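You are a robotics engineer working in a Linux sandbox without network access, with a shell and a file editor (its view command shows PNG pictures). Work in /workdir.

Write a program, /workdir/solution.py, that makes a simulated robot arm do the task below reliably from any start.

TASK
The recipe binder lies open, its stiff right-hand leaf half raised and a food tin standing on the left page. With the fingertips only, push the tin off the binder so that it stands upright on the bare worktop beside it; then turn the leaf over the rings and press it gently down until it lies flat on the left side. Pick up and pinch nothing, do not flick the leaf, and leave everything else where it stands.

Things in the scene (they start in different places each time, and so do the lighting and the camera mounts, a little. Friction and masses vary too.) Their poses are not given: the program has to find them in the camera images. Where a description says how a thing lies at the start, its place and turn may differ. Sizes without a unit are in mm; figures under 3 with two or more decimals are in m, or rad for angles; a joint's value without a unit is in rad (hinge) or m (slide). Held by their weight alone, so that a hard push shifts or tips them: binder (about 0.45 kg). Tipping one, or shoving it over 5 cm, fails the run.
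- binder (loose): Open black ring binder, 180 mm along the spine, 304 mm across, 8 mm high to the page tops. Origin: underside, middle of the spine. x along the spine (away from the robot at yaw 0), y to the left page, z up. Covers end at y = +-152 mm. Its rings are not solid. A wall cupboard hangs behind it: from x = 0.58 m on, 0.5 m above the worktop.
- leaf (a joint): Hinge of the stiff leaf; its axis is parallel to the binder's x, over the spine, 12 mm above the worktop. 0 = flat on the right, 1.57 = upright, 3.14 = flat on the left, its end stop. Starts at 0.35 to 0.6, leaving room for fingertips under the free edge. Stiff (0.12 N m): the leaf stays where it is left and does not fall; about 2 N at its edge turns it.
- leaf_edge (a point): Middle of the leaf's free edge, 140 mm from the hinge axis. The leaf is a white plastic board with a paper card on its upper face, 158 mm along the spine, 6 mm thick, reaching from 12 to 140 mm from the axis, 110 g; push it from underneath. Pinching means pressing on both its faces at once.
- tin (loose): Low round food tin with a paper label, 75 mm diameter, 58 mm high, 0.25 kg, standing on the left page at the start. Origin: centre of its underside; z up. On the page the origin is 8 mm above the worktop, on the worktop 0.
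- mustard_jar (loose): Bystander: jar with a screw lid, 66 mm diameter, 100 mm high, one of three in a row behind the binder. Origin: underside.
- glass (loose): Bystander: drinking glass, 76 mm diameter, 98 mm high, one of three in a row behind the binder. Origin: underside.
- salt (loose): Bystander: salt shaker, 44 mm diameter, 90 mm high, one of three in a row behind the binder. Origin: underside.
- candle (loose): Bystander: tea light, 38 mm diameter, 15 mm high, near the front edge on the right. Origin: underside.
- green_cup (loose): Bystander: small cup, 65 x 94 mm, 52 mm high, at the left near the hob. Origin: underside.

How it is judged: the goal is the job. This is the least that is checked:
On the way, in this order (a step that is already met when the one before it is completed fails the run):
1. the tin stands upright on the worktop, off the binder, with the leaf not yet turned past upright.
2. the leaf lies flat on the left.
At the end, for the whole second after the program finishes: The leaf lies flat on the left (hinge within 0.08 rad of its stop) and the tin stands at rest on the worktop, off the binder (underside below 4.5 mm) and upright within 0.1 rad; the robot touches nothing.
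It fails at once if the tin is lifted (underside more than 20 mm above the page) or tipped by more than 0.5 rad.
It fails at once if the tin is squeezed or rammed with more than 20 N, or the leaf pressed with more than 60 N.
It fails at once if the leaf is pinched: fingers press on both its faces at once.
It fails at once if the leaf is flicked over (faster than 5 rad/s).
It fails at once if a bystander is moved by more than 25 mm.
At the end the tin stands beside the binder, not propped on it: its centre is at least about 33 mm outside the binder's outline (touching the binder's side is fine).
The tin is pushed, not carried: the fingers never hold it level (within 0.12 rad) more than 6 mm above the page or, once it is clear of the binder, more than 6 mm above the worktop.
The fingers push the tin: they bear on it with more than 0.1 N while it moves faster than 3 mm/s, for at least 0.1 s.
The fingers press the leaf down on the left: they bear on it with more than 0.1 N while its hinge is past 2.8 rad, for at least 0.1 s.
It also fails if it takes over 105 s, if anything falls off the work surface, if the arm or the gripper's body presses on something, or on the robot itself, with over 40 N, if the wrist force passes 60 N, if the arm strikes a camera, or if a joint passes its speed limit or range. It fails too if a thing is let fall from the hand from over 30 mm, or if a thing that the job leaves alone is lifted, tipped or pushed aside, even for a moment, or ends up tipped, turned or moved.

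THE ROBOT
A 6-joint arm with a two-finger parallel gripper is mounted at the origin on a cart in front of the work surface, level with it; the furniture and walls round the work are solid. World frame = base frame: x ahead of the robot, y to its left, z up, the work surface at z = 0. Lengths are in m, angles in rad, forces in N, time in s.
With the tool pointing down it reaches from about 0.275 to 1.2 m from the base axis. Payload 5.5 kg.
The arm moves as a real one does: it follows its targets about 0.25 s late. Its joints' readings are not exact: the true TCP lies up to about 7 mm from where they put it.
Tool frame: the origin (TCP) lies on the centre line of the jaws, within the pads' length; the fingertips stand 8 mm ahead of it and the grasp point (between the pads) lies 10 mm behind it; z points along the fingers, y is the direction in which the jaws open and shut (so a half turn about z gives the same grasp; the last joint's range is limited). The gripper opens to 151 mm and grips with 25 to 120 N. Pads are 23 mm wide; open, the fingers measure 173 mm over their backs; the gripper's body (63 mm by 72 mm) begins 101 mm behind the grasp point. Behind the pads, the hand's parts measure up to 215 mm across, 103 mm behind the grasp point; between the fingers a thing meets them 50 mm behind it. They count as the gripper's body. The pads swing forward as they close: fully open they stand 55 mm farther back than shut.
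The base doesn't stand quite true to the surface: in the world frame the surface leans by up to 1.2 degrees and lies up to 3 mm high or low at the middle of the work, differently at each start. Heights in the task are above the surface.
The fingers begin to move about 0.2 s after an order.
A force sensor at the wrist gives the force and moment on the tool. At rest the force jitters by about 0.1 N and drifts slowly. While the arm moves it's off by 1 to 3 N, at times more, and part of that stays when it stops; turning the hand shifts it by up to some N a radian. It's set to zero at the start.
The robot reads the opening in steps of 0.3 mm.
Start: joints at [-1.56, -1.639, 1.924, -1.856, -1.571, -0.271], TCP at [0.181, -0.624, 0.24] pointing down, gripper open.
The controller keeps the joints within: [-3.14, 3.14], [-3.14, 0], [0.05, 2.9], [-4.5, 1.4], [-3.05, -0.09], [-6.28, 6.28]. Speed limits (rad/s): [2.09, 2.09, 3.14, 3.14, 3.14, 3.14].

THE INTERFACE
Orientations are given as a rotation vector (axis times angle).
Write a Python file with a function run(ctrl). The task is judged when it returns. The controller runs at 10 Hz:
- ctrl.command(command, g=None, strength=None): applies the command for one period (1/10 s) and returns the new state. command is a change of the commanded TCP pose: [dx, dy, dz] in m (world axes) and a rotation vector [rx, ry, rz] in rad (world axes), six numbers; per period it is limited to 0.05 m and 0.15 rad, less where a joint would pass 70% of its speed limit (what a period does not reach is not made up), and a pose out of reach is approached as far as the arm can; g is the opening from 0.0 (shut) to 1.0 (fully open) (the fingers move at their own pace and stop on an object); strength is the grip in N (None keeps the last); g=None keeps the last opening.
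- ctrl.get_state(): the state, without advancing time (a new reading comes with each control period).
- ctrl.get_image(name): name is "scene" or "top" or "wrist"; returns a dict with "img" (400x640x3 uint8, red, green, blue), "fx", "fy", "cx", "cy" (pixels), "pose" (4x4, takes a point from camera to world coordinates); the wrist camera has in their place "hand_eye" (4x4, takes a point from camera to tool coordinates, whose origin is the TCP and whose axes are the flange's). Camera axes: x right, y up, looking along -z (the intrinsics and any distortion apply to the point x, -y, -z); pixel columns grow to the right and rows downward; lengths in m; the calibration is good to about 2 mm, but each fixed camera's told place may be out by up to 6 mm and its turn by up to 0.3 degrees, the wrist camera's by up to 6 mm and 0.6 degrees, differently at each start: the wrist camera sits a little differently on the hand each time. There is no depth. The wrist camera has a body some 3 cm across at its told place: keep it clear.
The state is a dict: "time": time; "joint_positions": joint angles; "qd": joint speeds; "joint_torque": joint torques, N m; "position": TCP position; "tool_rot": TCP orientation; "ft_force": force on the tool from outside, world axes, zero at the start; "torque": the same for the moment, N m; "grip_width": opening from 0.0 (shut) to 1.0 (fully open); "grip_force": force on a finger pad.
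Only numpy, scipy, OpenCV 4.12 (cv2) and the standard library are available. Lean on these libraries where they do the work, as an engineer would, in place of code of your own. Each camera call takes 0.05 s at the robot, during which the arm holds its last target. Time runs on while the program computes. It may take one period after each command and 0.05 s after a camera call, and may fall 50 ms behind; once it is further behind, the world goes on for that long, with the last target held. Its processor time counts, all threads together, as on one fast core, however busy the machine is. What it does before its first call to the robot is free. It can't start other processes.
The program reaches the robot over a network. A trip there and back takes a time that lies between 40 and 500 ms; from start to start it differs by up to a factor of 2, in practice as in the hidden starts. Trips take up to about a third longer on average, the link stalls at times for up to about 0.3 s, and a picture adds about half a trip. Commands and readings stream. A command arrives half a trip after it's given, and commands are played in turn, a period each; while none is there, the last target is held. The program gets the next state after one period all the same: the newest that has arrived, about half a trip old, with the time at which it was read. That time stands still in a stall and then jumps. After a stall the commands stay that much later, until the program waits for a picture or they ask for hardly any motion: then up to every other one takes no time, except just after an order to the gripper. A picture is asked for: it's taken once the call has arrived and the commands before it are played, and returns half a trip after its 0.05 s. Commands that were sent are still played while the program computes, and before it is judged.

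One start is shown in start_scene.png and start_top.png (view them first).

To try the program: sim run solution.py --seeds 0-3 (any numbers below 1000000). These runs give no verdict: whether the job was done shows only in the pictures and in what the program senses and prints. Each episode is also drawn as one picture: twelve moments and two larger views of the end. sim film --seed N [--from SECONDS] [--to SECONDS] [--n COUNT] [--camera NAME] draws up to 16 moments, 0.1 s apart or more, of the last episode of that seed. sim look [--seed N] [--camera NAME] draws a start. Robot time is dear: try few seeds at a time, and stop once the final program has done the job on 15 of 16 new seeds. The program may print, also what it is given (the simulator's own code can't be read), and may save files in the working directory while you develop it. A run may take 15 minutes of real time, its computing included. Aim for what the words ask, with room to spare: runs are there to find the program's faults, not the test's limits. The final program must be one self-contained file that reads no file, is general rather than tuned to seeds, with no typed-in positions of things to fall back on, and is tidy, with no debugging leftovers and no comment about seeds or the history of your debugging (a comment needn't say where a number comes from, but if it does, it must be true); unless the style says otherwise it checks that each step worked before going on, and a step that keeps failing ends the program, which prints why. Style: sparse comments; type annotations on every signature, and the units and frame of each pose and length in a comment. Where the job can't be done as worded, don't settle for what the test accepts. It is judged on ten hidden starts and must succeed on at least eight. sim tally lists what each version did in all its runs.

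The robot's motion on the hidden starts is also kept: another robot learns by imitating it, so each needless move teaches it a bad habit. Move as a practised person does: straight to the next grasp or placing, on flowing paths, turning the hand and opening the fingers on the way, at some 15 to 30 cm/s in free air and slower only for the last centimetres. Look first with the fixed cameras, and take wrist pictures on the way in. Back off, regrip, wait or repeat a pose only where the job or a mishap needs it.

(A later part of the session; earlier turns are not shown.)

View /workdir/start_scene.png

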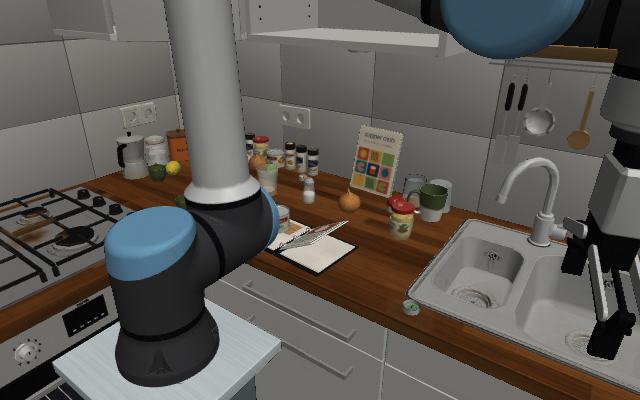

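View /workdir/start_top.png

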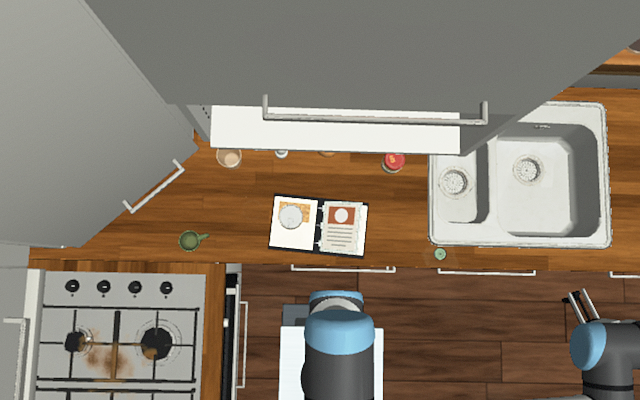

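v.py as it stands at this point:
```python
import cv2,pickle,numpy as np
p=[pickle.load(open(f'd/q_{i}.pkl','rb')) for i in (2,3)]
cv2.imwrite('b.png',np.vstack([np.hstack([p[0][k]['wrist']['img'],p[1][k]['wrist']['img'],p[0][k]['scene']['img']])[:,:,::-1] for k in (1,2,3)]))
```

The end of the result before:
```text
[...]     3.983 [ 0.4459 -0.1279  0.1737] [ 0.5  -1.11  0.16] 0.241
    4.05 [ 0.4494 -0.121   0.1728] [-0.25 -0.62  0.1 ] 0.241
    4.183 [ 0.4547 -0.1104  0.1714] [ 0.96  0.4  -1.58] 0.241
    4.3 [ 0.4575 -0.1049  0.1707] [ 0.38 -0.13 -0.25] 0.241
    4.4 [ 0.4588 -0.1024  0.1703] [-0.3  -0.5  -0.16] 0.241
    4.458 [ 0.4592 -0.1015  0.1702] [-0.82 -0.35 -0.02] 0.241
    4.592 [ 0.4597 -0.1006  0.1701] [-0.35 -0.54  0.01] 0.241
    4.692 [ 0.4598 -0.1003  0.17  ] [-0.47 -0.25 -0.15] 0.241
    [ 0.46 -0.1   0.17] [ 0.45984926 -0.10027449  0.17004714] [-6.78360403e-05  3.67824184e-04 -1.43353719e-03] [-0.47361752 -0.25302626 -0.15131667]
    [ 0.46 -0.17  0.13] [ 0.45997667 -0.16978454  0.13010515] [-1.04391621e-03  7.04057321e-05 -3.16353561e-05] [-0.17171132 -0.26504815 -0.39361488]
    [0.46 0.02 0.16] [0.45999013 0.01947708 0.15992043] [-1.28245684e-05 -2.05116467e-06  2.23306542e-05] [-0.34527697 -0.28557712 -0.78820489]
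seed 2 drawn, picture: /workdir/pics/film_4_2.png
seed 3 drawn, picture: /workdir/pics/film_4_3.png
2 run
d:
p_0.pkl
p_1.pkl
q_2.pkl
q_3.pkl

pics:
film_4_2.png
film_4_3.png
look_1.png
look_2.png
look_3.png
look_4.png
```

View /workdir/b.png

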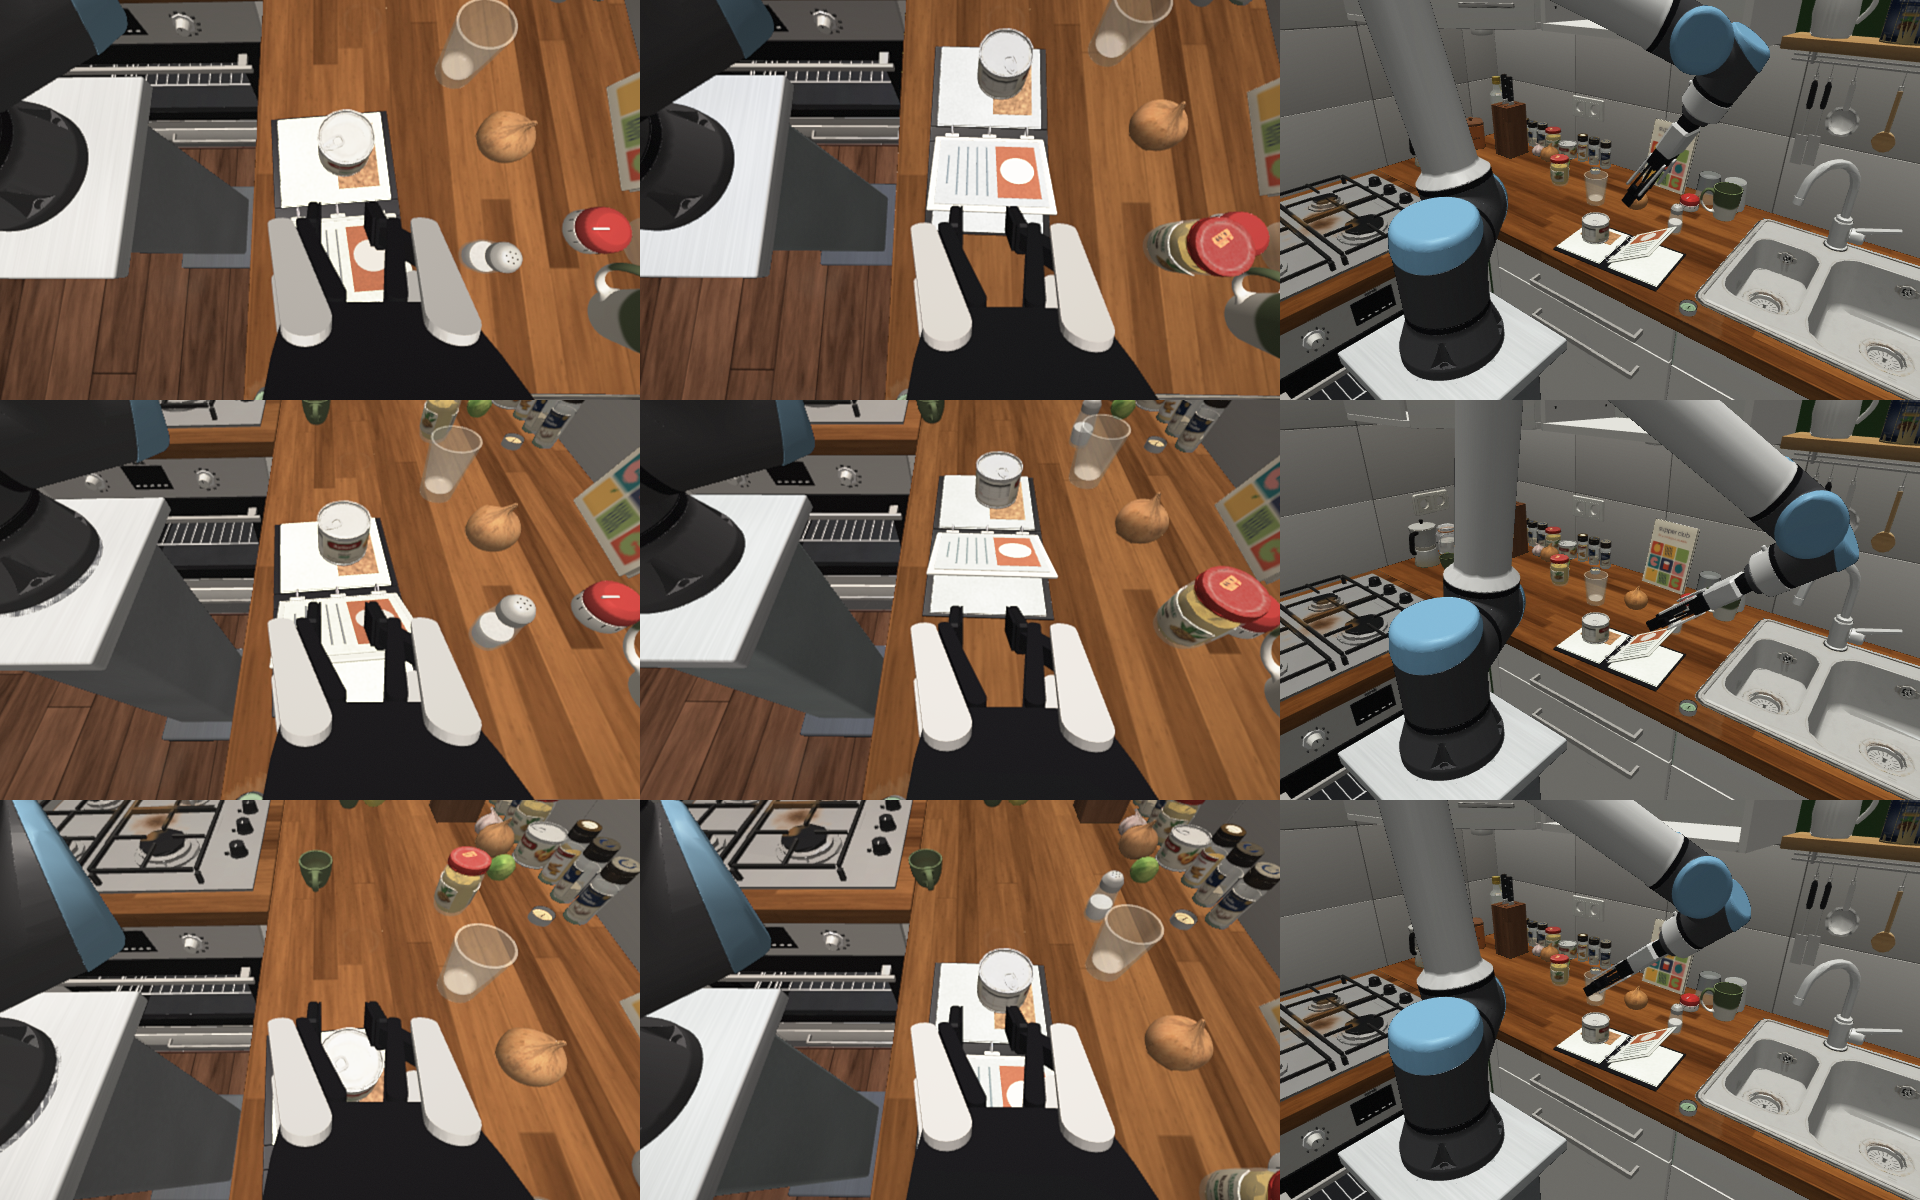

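```bash
cd /workdir; cat > v.py <<'E'
import cv2,pickle,numpy as np
p=[pickle.load(open(f'd/q_{i}.pkl','rb')) for i in (2,3)]
z=lambda m:cv2.resize(m[15:265,255:435],None,fx=4,fy=4,interpolation=cv2.INTER_CUBIC)[:,:,::-1]
cv2.imwrite('b.png',np.hstack([z(p[0][1]['wrist']['img']),z(p[1][1]['wrist']['img']),z(p[1][2]['wrist']['img'])]))
E
python3 v.py
```

View /workdir/b.png

View /workdir/pics/film_4_3.png

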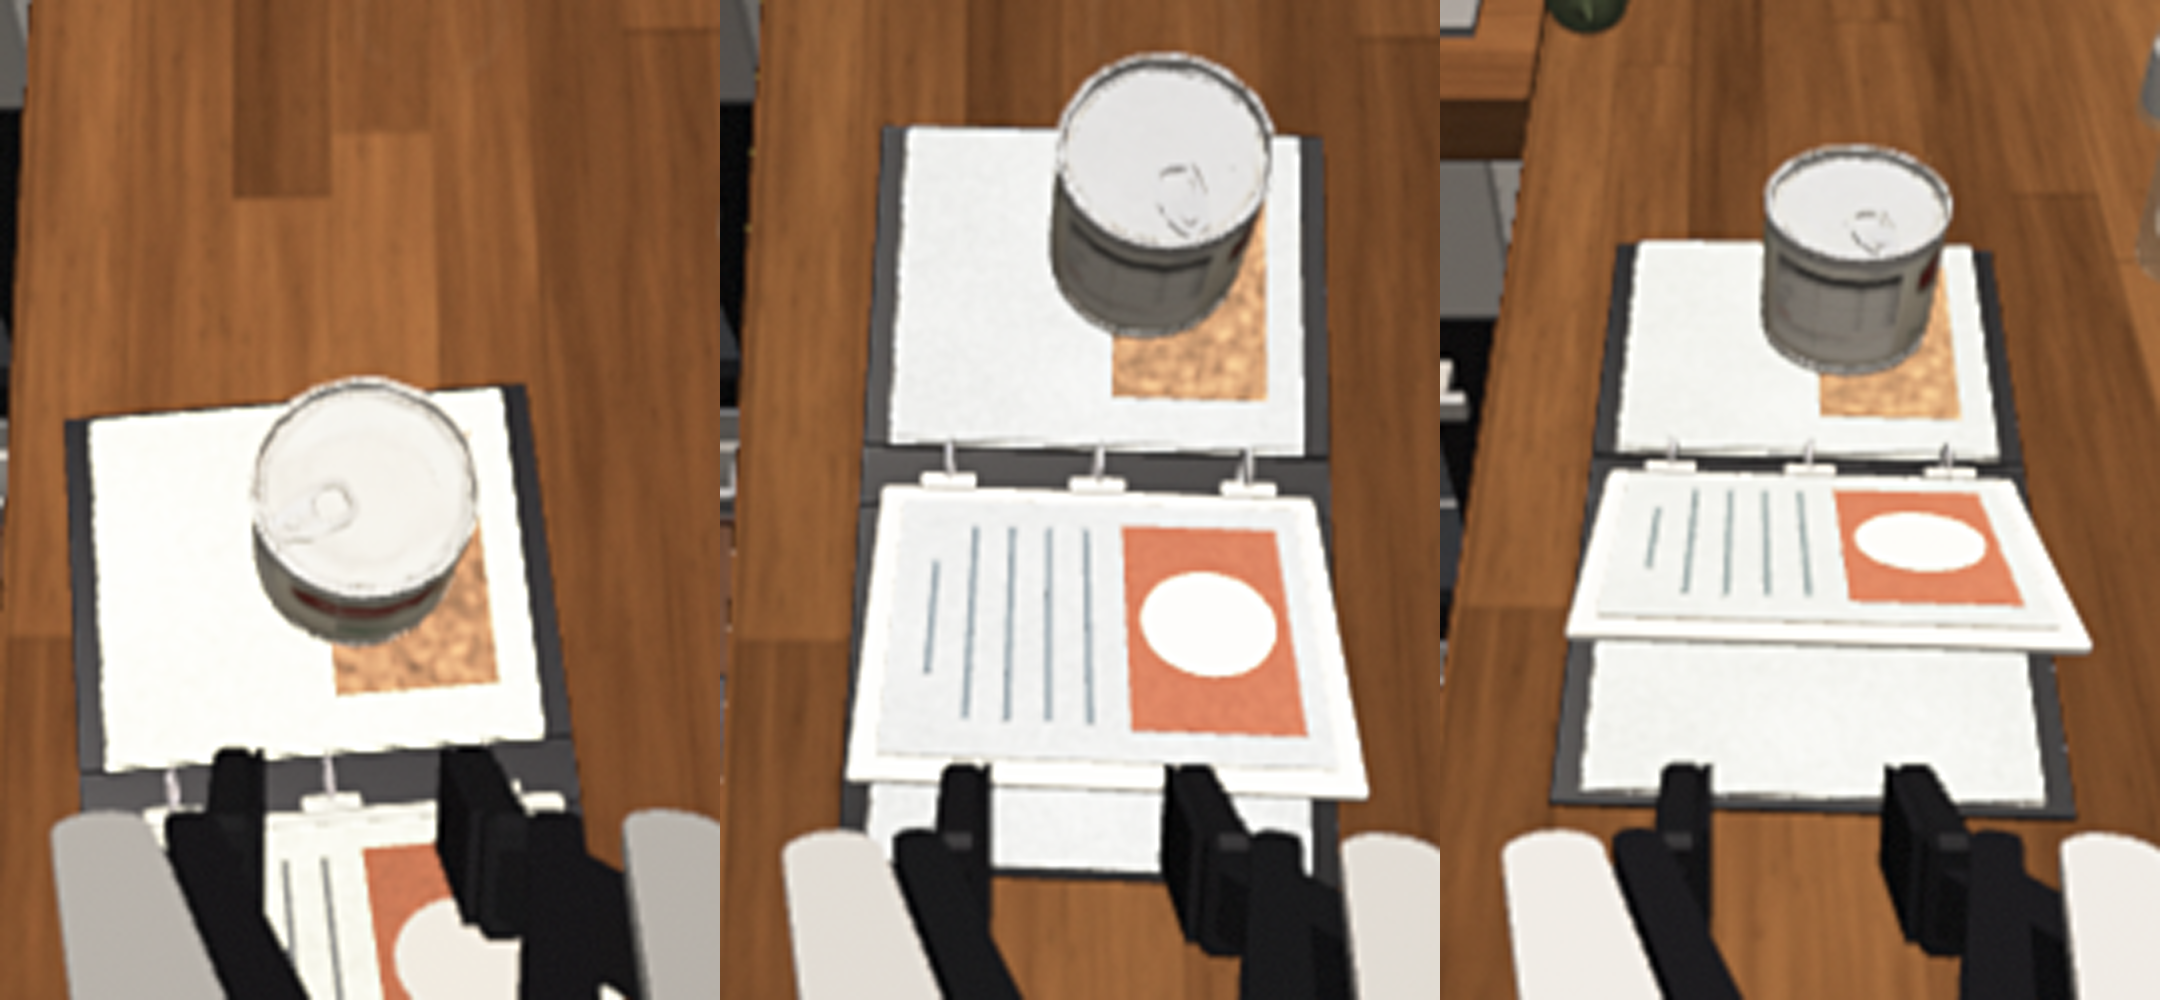

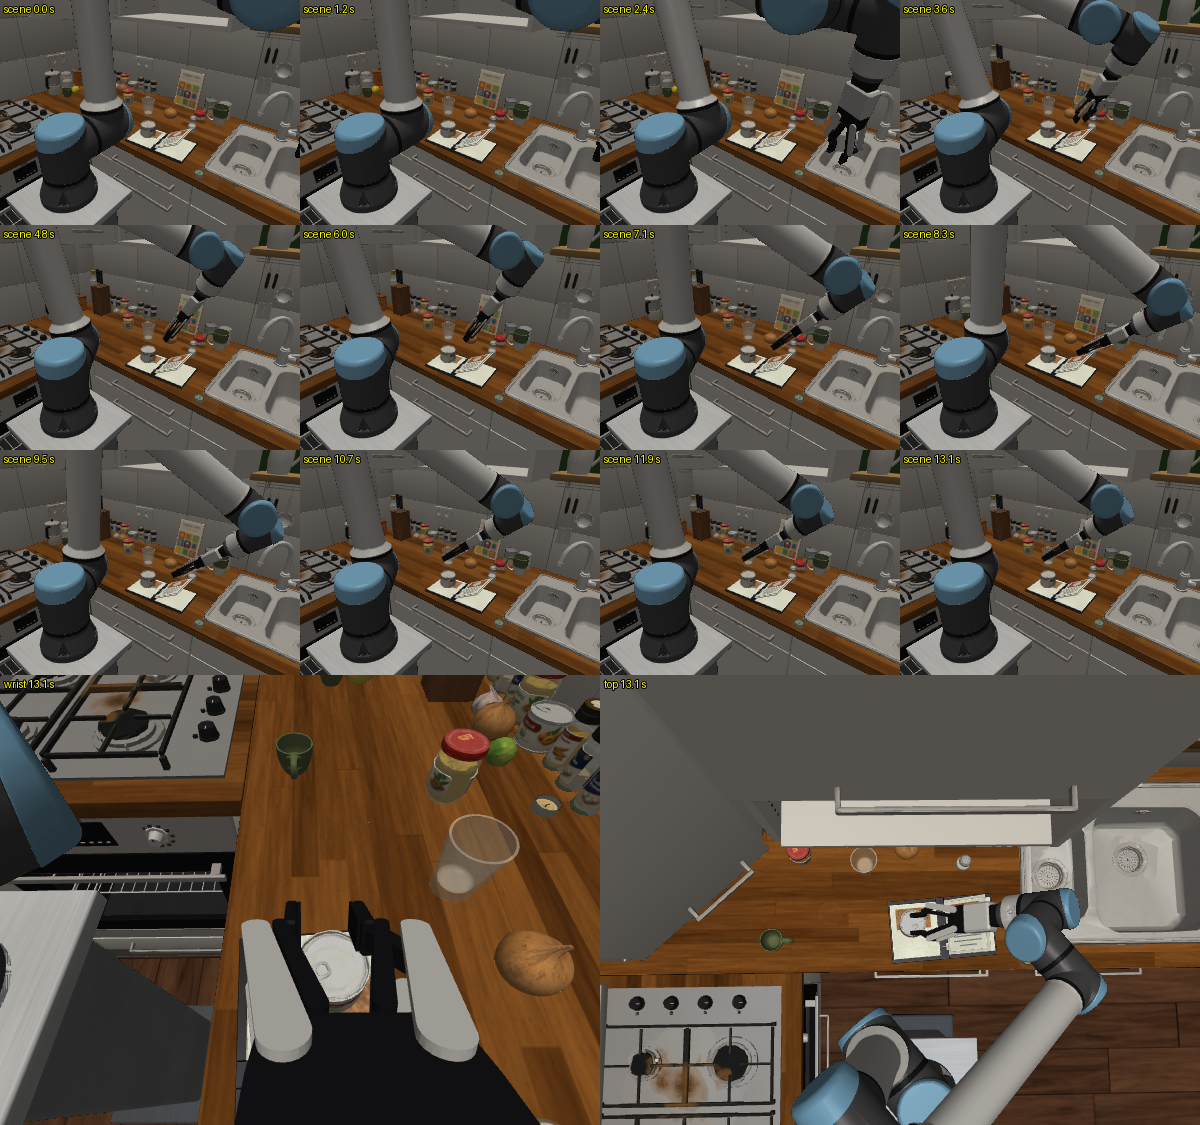

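```bash
cd /workdir; cat > solution.py <<'E'
"""Push the tin off the recipe binder, then turn the leaf over and press it flat.

Lengths are in m, angles in rad, forces in N. A Pose is a 4x4 matrix. The binder frame has its
origin under the middle of the spine, x along the spine, y to the left page and z up.
"""
from dataclasses import dataclass
from typing import Any, Callable

import cv2
import numpy as np
from scipy.optimize import least_squares
from scipy.spatial.transform import Rotation, Slerp

Array = np.ndarray
Pose = np.ndarray

# Binder frame, m.
COVER_X, COVER_Y, COVER_Z = 0.090, 0.152, 0.003
PAGE_X, PAGE_INNER, PAGE_OUTER, PAGE_Z = 0.080, 0.012, 0.148, 0.008
HINGE_Z = 0.012
LEAF_X, LEAF_INNER, LEAF_OUTER, LEAF_HALF_THICKNESS = 0.079, 0.012, 0.140, 0.003
TIN_RADIUS, TIN_HEIGHT = 0.0375, 0.058


class StepFailed(Exception):
    """A step of the job did not work."""


def make_pose(rotation: Rotation, position: Array) -> Pose:
    pose = np.eye(4)
    pose[:3, :3], pose[:3, 3] = rotation.as_matrix(), position
    return pose


def transform(pose: Pose, points: Array) -> Array:
    return points @ pose[:3, :3].T + pose[:3, 3]


def leaf_axes(angle: float) -> tuple[Array, Array]:
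    """Unit vectors in the binder frame: from the hinge to the free edge, and out of the card face."""
    return np.array([0, -np.cos(angle), np.sin(angle)]), np.array([0, np.sin(angle), np.cos(angle)])


# ---------------------------------------------------------------- vision

class View:
    """A picture with its camera pose (camera to world, m)."""

    def __init__(self, shot: dict[str, Any], pose: Pose) -> None:
        image = shot["img"].astype(np.float32)
        self.white = np.ascontiguousarray(image[..., 2])
        self.not_wood = image[..., 2] - image[..., 0]
        self.focal = np.array([shot["fx"], -shot["fy"]])
        self.centre = np.array([shot["cx"], shot["cy"]])
        self.pose = pose
        self.clear = np.ones_like(self.white)
        if "hand_eye" in shot:
            gripper = np.array([[265, 194], [420, 194], [560, 400], [245, 400]])  # pixels
            cv2.fillPoly(self.clear, [gripper], 0.0)

    def project(self, frame: Pose, points: Array) -> Array:
        """Pixels of points given in `frame` (frame to world, m)."""
        seen = transform(np.linalg.inv(self.pose) @ frame, points)
        return self.centre + self.focal * seen[..., :2] / -seen[..., 2:]

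    def sample(self, channel: Array, pixels: Array) -> Array:
        """Values at an (n, m, 2) array of pixels; NaN outside the picture or on the gripper."""
        pixels = pixels.astype(np.float32)
        values = cv2.remap(channel, pixels, None, cv2.INTER_LINEAR)
        return np.where(cv2.remap(self.clear, pixels, None, cv2.INTER_LINEAR) > 0.99, values, np.nan)


@dataclass
class Outline:
    """Points on edges (binder frame, m), each with its unit tangent and outward direction."""
    points: Array
    tangents: Array
    outward: Array

    def __add__(self, other: "Outline") -> "Outline":
        return Outline(np.r_[self.points, other.points], np.r_[self.tangents, other.tangents],
                       np.r_[self.outward, other.outward])

    def normals(self, view: View, binder: Pose) -> Array:
        """Outward unit normals in the picture."""
        pixels = view.project(binder, self.points)
        along = view.project(binder, self.points + 1e-3 * self.tangents) - pixels
        out = view.project(binder, self.points + 1e-3 * self.outward) - pixels
        normals = along[:, ::-1] * [1, -1] / np.linalg.norm(along, axis=1, keepdims=True)
        return normals * np.sign(np.sum(normals * out, axis=1, keepdims=True))


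def edge(start: Array, end: Array, outward: Array) -> Outline:
    count = 24
    points = start + np.linspace(0.04, 0.96, count)[:, None] * (end - start)
    tangent = (end - start) / np.linalg.norm(end - start)
    return Outline(points, np.tile(tangent, (count, 1)), np.tile(outward, (count, 1)))


def sheet(half_x: float, inner: Array, outer: Array, ends: str = "") -> Outline:
    """Long sides of a rectangle between two mid-edge points, plus its "inner" and "outer" ends."""
    x = np.array([1.0, 0, 0])
    out = (outer - inner) / np.linalg.norm(outer - inner)
    outline = edge(inner + half_x * x, outer + half_x * x, x) + edge(inner - half_x * x, outer - half_x * x, -x)
    if "inner" in ends:
        outline += edge(inner - half_x * x, inner + half_x * x, -out)
    if "outer" in ends:
        outline += edge(outer - half_x * x, outer + half_x * x, out)
    return outline


def left_page() -> Outline:
    return sheet(PAGE_X, np.array([0, PAGE_INNER, PAGE_Z]), np.array([0, PAGE_OUTER, PAGE_Z]), "inner outer")


def cover() -> Outline:
    return sheet(COVER_X, np.array([0, -0.03, COVER_Z]), np.array([0, COVER_Y, COVER_Z]))


def leaf(angle: float, ends: str = "") -> Outline:
    along, face = leaf_axes(angle)
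    root = np.array([0, 0, HINGE_Z]) + LEAF_HALF_THICKNESS * np.sign(face[2]) * face
    return sheet(LEAF_X, root + LEAF_INNER * along, root + LEAF_OUTER * along, ends)


def arc(z: float, first: float, last: float, count: int) -> Outline:
    turn = np.linspace(first, last, count, endpoint=False)
    out = np.c_[np.cos(turn), np.sin(turn), np.zeros(count)]
    return Outline(TIN_RADIUS * out + [0, 0, z], np.cross([0, 0, 1], out), out)


def contrast(view: View, binder: Pose, outline: Outline, shifts: Array, gap: float) -> Array:
    """Whiteness `gap` pixels inside minus outside, per shift (binder frame, m) and outline point."""
    pixels = view.project(binder, outline.points + shifts[:, None])
    step = gap * Outline(outline.points + shifts.mean(0), outline.tangents, outline.outward).normals(view, binder)
    return np.nan_to_num(view.sample(view.white, pixels - step) - view.sample(view.white, pixels + step))


def grid(centre: Array, half_x: float, half_y: float, step: float) -> Array:
    x, y = np.meshgrid(np.arange(-half_x, half_x + 1e-9, step), np.arange(-half_y, half_y + 1e-9, step))
    return centre + np.c_[x.ravel(), y.ravel(), np.zeros(x.size)]


def match_edges(view: View, channel: Array, binder: Pose, outline: Outline, reach: float) -> tuple[Array, Array, Array]:
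    """Strongest outward drop within `reach` pixels of each point: (found, normal, offset along it)."""
    normals = outline.normals(view, binder)
    pixels = view.project(binder, outline.points)
    steps = np.arange(-reach - 2, reach + 2.01, 0.25)
    profile = view.sample(channel, pixels[:, None] + steps[:, None] * normals[:, None])
    drop = np.nan_to_num(profile[:, :-4] - profile[:, 4:]).clip(0)
    middle = steps[2:-2]
    peak = middle[np.argmax(drop * (np.abs(middle) <= reach), axis=1)]
    weight = drop ** 2 * (np.abs(middle - peak[:, None]) <= 1.5)
    found = (weight.max(1) > 15 ** 2) & np.isfinite(profile).all(1)
    offset = weight @ middle / (weight.sum(1) + 1e-9)
    return found, normals, np.sum(pixels * normals, axis=1) + offset


def fit_binder(view: View, guess: Pose, slack: Array, leaf_angle: float | None = None) -> tuple[Pose, float | None]:
    """Refine the binder's pose (binder to world) and, if given, the leaf's angle on the picture's edges.

    `slack` is the expected error of the guess: turn (rad) and place (m) in the binder frame.
    """
    def pose(change: Array) -> Pose:
        return guess @ make_pose(Rotation.from_rotvec(change[:3]), change[3:6])

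    def parts(change: Array) -> list[tuple[Array, Outline]]:
        fixed = [(view.white, page), (view.not_wood, covers)]
        return fixed if leaf_angle is None else fixed + [(view.white, leaf(leaf_angle + change[6]))]

    def misses(change: Array) -> Array:
        binder = pose(change)
        return np.concatenate([(np.sum(view.project(binder, outline.points) * normals, axis=1) - target)[found]
                               for (_, outline), (found, normals, target) in zip(parts(change), matches)])

    page, covers, slack = left_page(), cover(), np.r_[slack, 0.3]
    change = np.zeros(7)
    for reach in (3.0, 1.5):
        matches = [match_edges(view, channel, pose(change), outline, reach) for channel, outline in parts(change)]
        change = least_squares(lambda c: np.r_[misses(c), 0.4 * c / slack], change, loss="cauchy",
                               f_scale=0.4, x_scale=slack, max_nfev=12).x
    if np.sum(np.abs(misses(change)) < 0.7) < 0.4 * (len(page.points) + len(covers.points)):
        raise StepFailed("the binder's edges do not fit the picture")
    return pose(change), None if leaf_angle is None else leaf_angle + change[6]


def shift_onto_page(view: View, guess: Pose) -> Pose:
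    """Slide a guess of the binder's pose (binder to world) to where the left page shows best."""
    shifts = grid(np.zeros(3), 0.03, 0.03, 0.002)
    score = contrast(view, guess, left_page(), shifts, 1.5).mean(1)
    return guess @ make_pose(Rotation.identity(), shifts[np.argmax(score)])


FLAT_SLACK = np.array([1e-4, 1e-4, 0.05, 0.01, 0.01, 1e-4])
FREE_SLACK = np.array([0.008, 0.008, 0.05, 0.01, 0.01, 0.01])


def find_binder(view: View) -> Pose:
    """Binder to world, from a template search over the worktop in the top picture."""
    cell = 0.004
    x, y = np.meshgrid(np.arange(0.2, 0.8, cell), np.arange(-0.5, 0.5, cell), indexing="ij")  # world, m
    pixels = view.project(np.eye(4), np.dstack([x, y, np.full_like(x, PAGE_Z)]))
    plan = np.nan_to_num(view.sample(view.white, pixels))
    u, v = np.meshgrid(np.arange(-28, 29) * cell, np.arange(-44, 45) * cell, indexing="ij")
    best, binder = 0.6, None
    for yaw in np.arange(-0.4, 0.41, 0.04):
        along, across = np.abs(u * np.cos(yaw) + v * np.sin(yaw)), np.abs(v * np.cos(yaw) - u * np.sin(yaw))
        pages = (along < PAGE_X) & (across > PAGE_INNER) & (across < PAGE_OUTER)
        _, score, _, (col, row) = cv2.minMaxLoc(cv2.matchTemplate(plan, pages.astype(np.float32), cv2.TM_CCOEFF_NORMED))
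        if score > best:
            best = score
            binder = make_pose(Rotation.from_euler("z", yaw), np.array([x[row + 28, 0], y[0, col + 44], 0]))
    if binder is None:
        raise StepFailed("no binder in the top picture")
    return fit_binder(view, binder, FLAT_SLACK)[0]


def find_leaf(view: View, binder: Pose, lowest: float, highest: float) -> float:
    """The hinge angle in the given range at which the leaf's outline shows best."""
    angles = np.arange(lowest, highest, 0.03)
    scores = [contrast(view, binder, leaf(angle), np.zeros((1, 3)), 1.0).mean() for angle in angles]
    if max(scores) < 30:
        raise StepFailed("the leaf is not to be seen")
    return float(angles[np.argmax(scores)])


def find_tin(view: View, binder: Pose, near: Array, half_x: float, half_y: float) -> Array:
    """Centre of the upright tin's underside (binder frame, m), searched in a box round `near`."""
    eye = np.linalg.inv(binder) @ view.pose[:, 3] 
    facing = np.arctan2(eye[1] - near[1], eye[0] - near[0])
    outline = arc(TIN_HEIGHT, 0, 2 * np.pi, 48) + arc(0.0, facing - 1.3, facing + 1.3, 20)
    for shape, gap in (((half_x, half_y, 0.002), 1.2), ((0.003, 0.003, 0.0005), 0.8)):
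        places = grid(near, *shape)
        score = np.abs(contrast(view, binder, outline, places, gap)).clip(0, 50).mean(1)
        near = places[np.argmax(score)]
    print('tin score',score.max())
    if score.max() < 20:
        raise StepFailed("no upright tin to be seen")
    return near
E
cat > t.py <<'E'
import pickle,time,cv2,sys,numpy as np
import solution as S
from solution import *
np.set_printoptions(precision=4,suppress=True,linewidth=150)
def tcp(s): return make_pose(Rotation.from_rotvec(s['tool_rot']),s['position'])
def desc(B): return np.r_[B[:3,3]*1000,np.degrees(Rotation.from_matrix(B[:3,:3]).as_rotvec())].round(2)
def draw(img,v,B,pts,box=(255,435,15,265),k=4):
    m=cv2.resize(img[box[2]:box[3],box[0]:box[1]],None,fx=k,fy=k,interpolation=cv2.INTER_CUBIC)[:,:,::-1].copy()
    for u in v.project(B,pts): cv2.circle(m,tuple(np.round((u-[box[0],box[2]]+.5)*k-.5).astype(int).tolist()),1,(0,255,0),-1)
    return m
if __name__=='__main__':
  o=[]
  for i in (2,3):
    p=pickle.load(open(f'd/q_{i}.pkl','rb'))
    t=time.time();v=View(p[0]['top'],p[0]['top']['pose']);B0=find_binder(v);print(desc(B0),time.time()-t)
    for k in (1,2):
        w=p[k]['wrist'];t=time.time();v=View(w,tcp(p[k]['s'])@w['hand_eye'])
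        B,_=fit_binder(v,shift_onto_page(v,B0),FREE_SLACK);print(desc(B))
        a=find_leaf(v,B,.2,.8);B,a2=fit_binder(v,B,FREE_SLACK,a)
        tin=find_tin(v,B,np.array([0,.085,PAGE_Z]),.07,.06);print(desc(B),a,a2,tin,time.time()-t)
        for ch,ol in ((v.white,left_page()),(v.not_wood,cover()),(v.white,leaf(a2,'inner outer'))):
            f,n,tg=match_edges(v,ch,B,ol,2.5);r=np.where(f,tg-np.sum(v.project(B,ol.points)*n,1),np.nan)
            print('  resid px',np.nanmedian(r.reshape(-1,24),1).round(2),f.reshape(-1,24).sum(1))
        o.append(draw(w['img'],v,B,np.r_[(left_page()+cover()+leaf(a2,'inner outer')).points,arc(TIN_HEIGHT,0,6.28,40).points+tin,arc(0,3.14,6.28,20).points+tin]))
  cv2.imwrite('b.png',np.hstack([o[0],o[2],o[3]]))
E
python3 -W ignore t.py
```

View /workdir/b.png

```text
[462.9  -71.97   0.    -0.     0.     4.31] 0.05627179145812988
[464.69 -68.45  -2.56   0.02  -0.95   4.37]
Traceback (most recent call last):
  File "/workdir/t.py", line 19, in <module>
    a=find_leaf(v,B,.2,.8);B,a2=fit_binder(v,B,FREE_SLACK,a)
  File "/workdir/solution.py", line 223, in find_leaf
    raise StepFailed("the leaf is not to be seen")
solution.StepFailed: the leaf is not to be seen
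```

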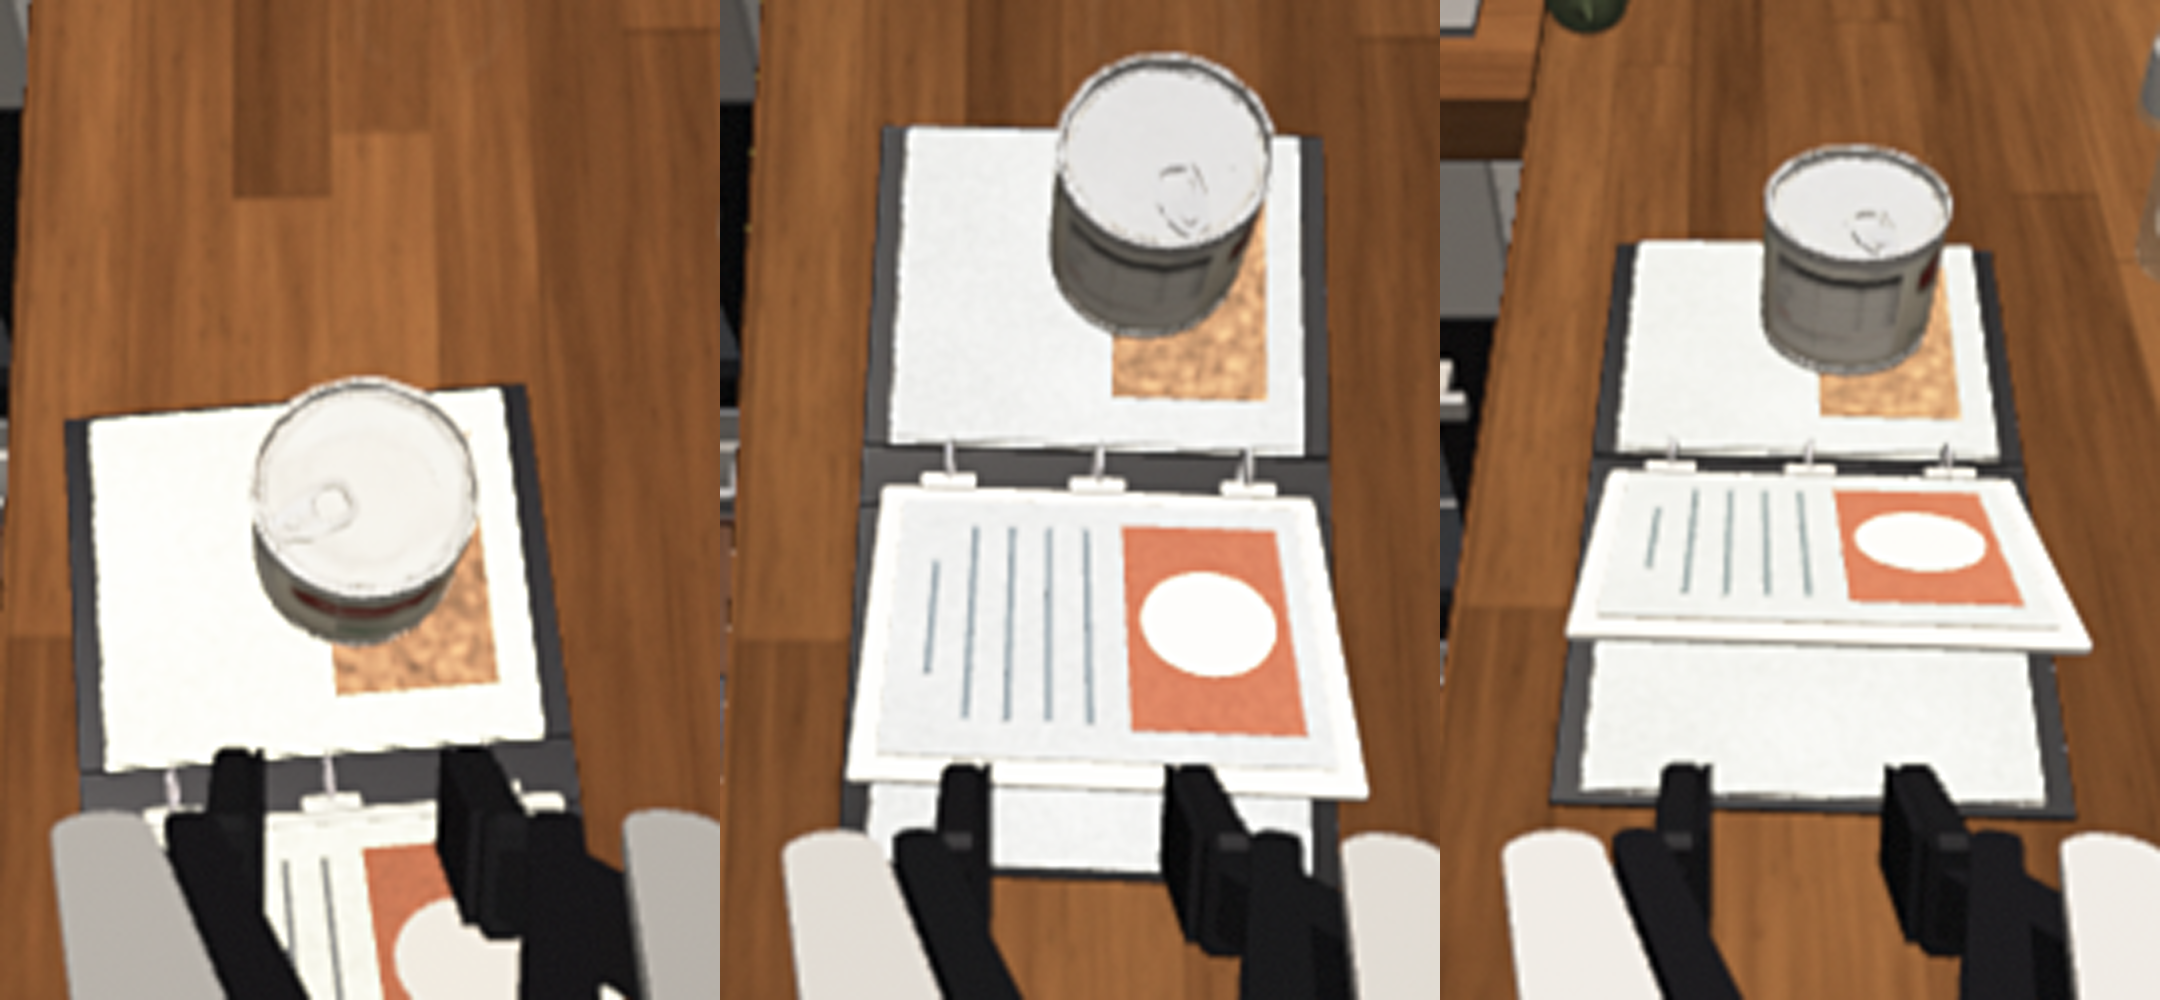

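```bash
cd /workdir; sed -i 's/^        w=p\[k\]\[.wrist.\]/        if i==2 and k==1: continue\n&/; s/\[o\[0\],o\[2\],o\[3\]\]/o/' t.py; sed -i 's/if max(scores) < 30/if max(scores) < 3/' solution.py; python3 -W ignore t.py
```

View /workdir/b.png

```text
[462.9  -71.97   0.    -0.     0.     4.31] 0.03936314582824707
[464.6  -71.17  -3.82   0.75  -0.09   4.44]
Traceback (most recent call last):
  File "/workdir/t.py", line 20, in <module>
    a=find_leaf(v,B,.2,.8);B,a2=fit_binder(v,B,FREE_SLACK,a)
  File "/workdir/solution.py", line 223, in find_leaf
    raise StepFailed("the leaf is not to be seen")
solution.StepFailed: the leaf is not to be seen
```

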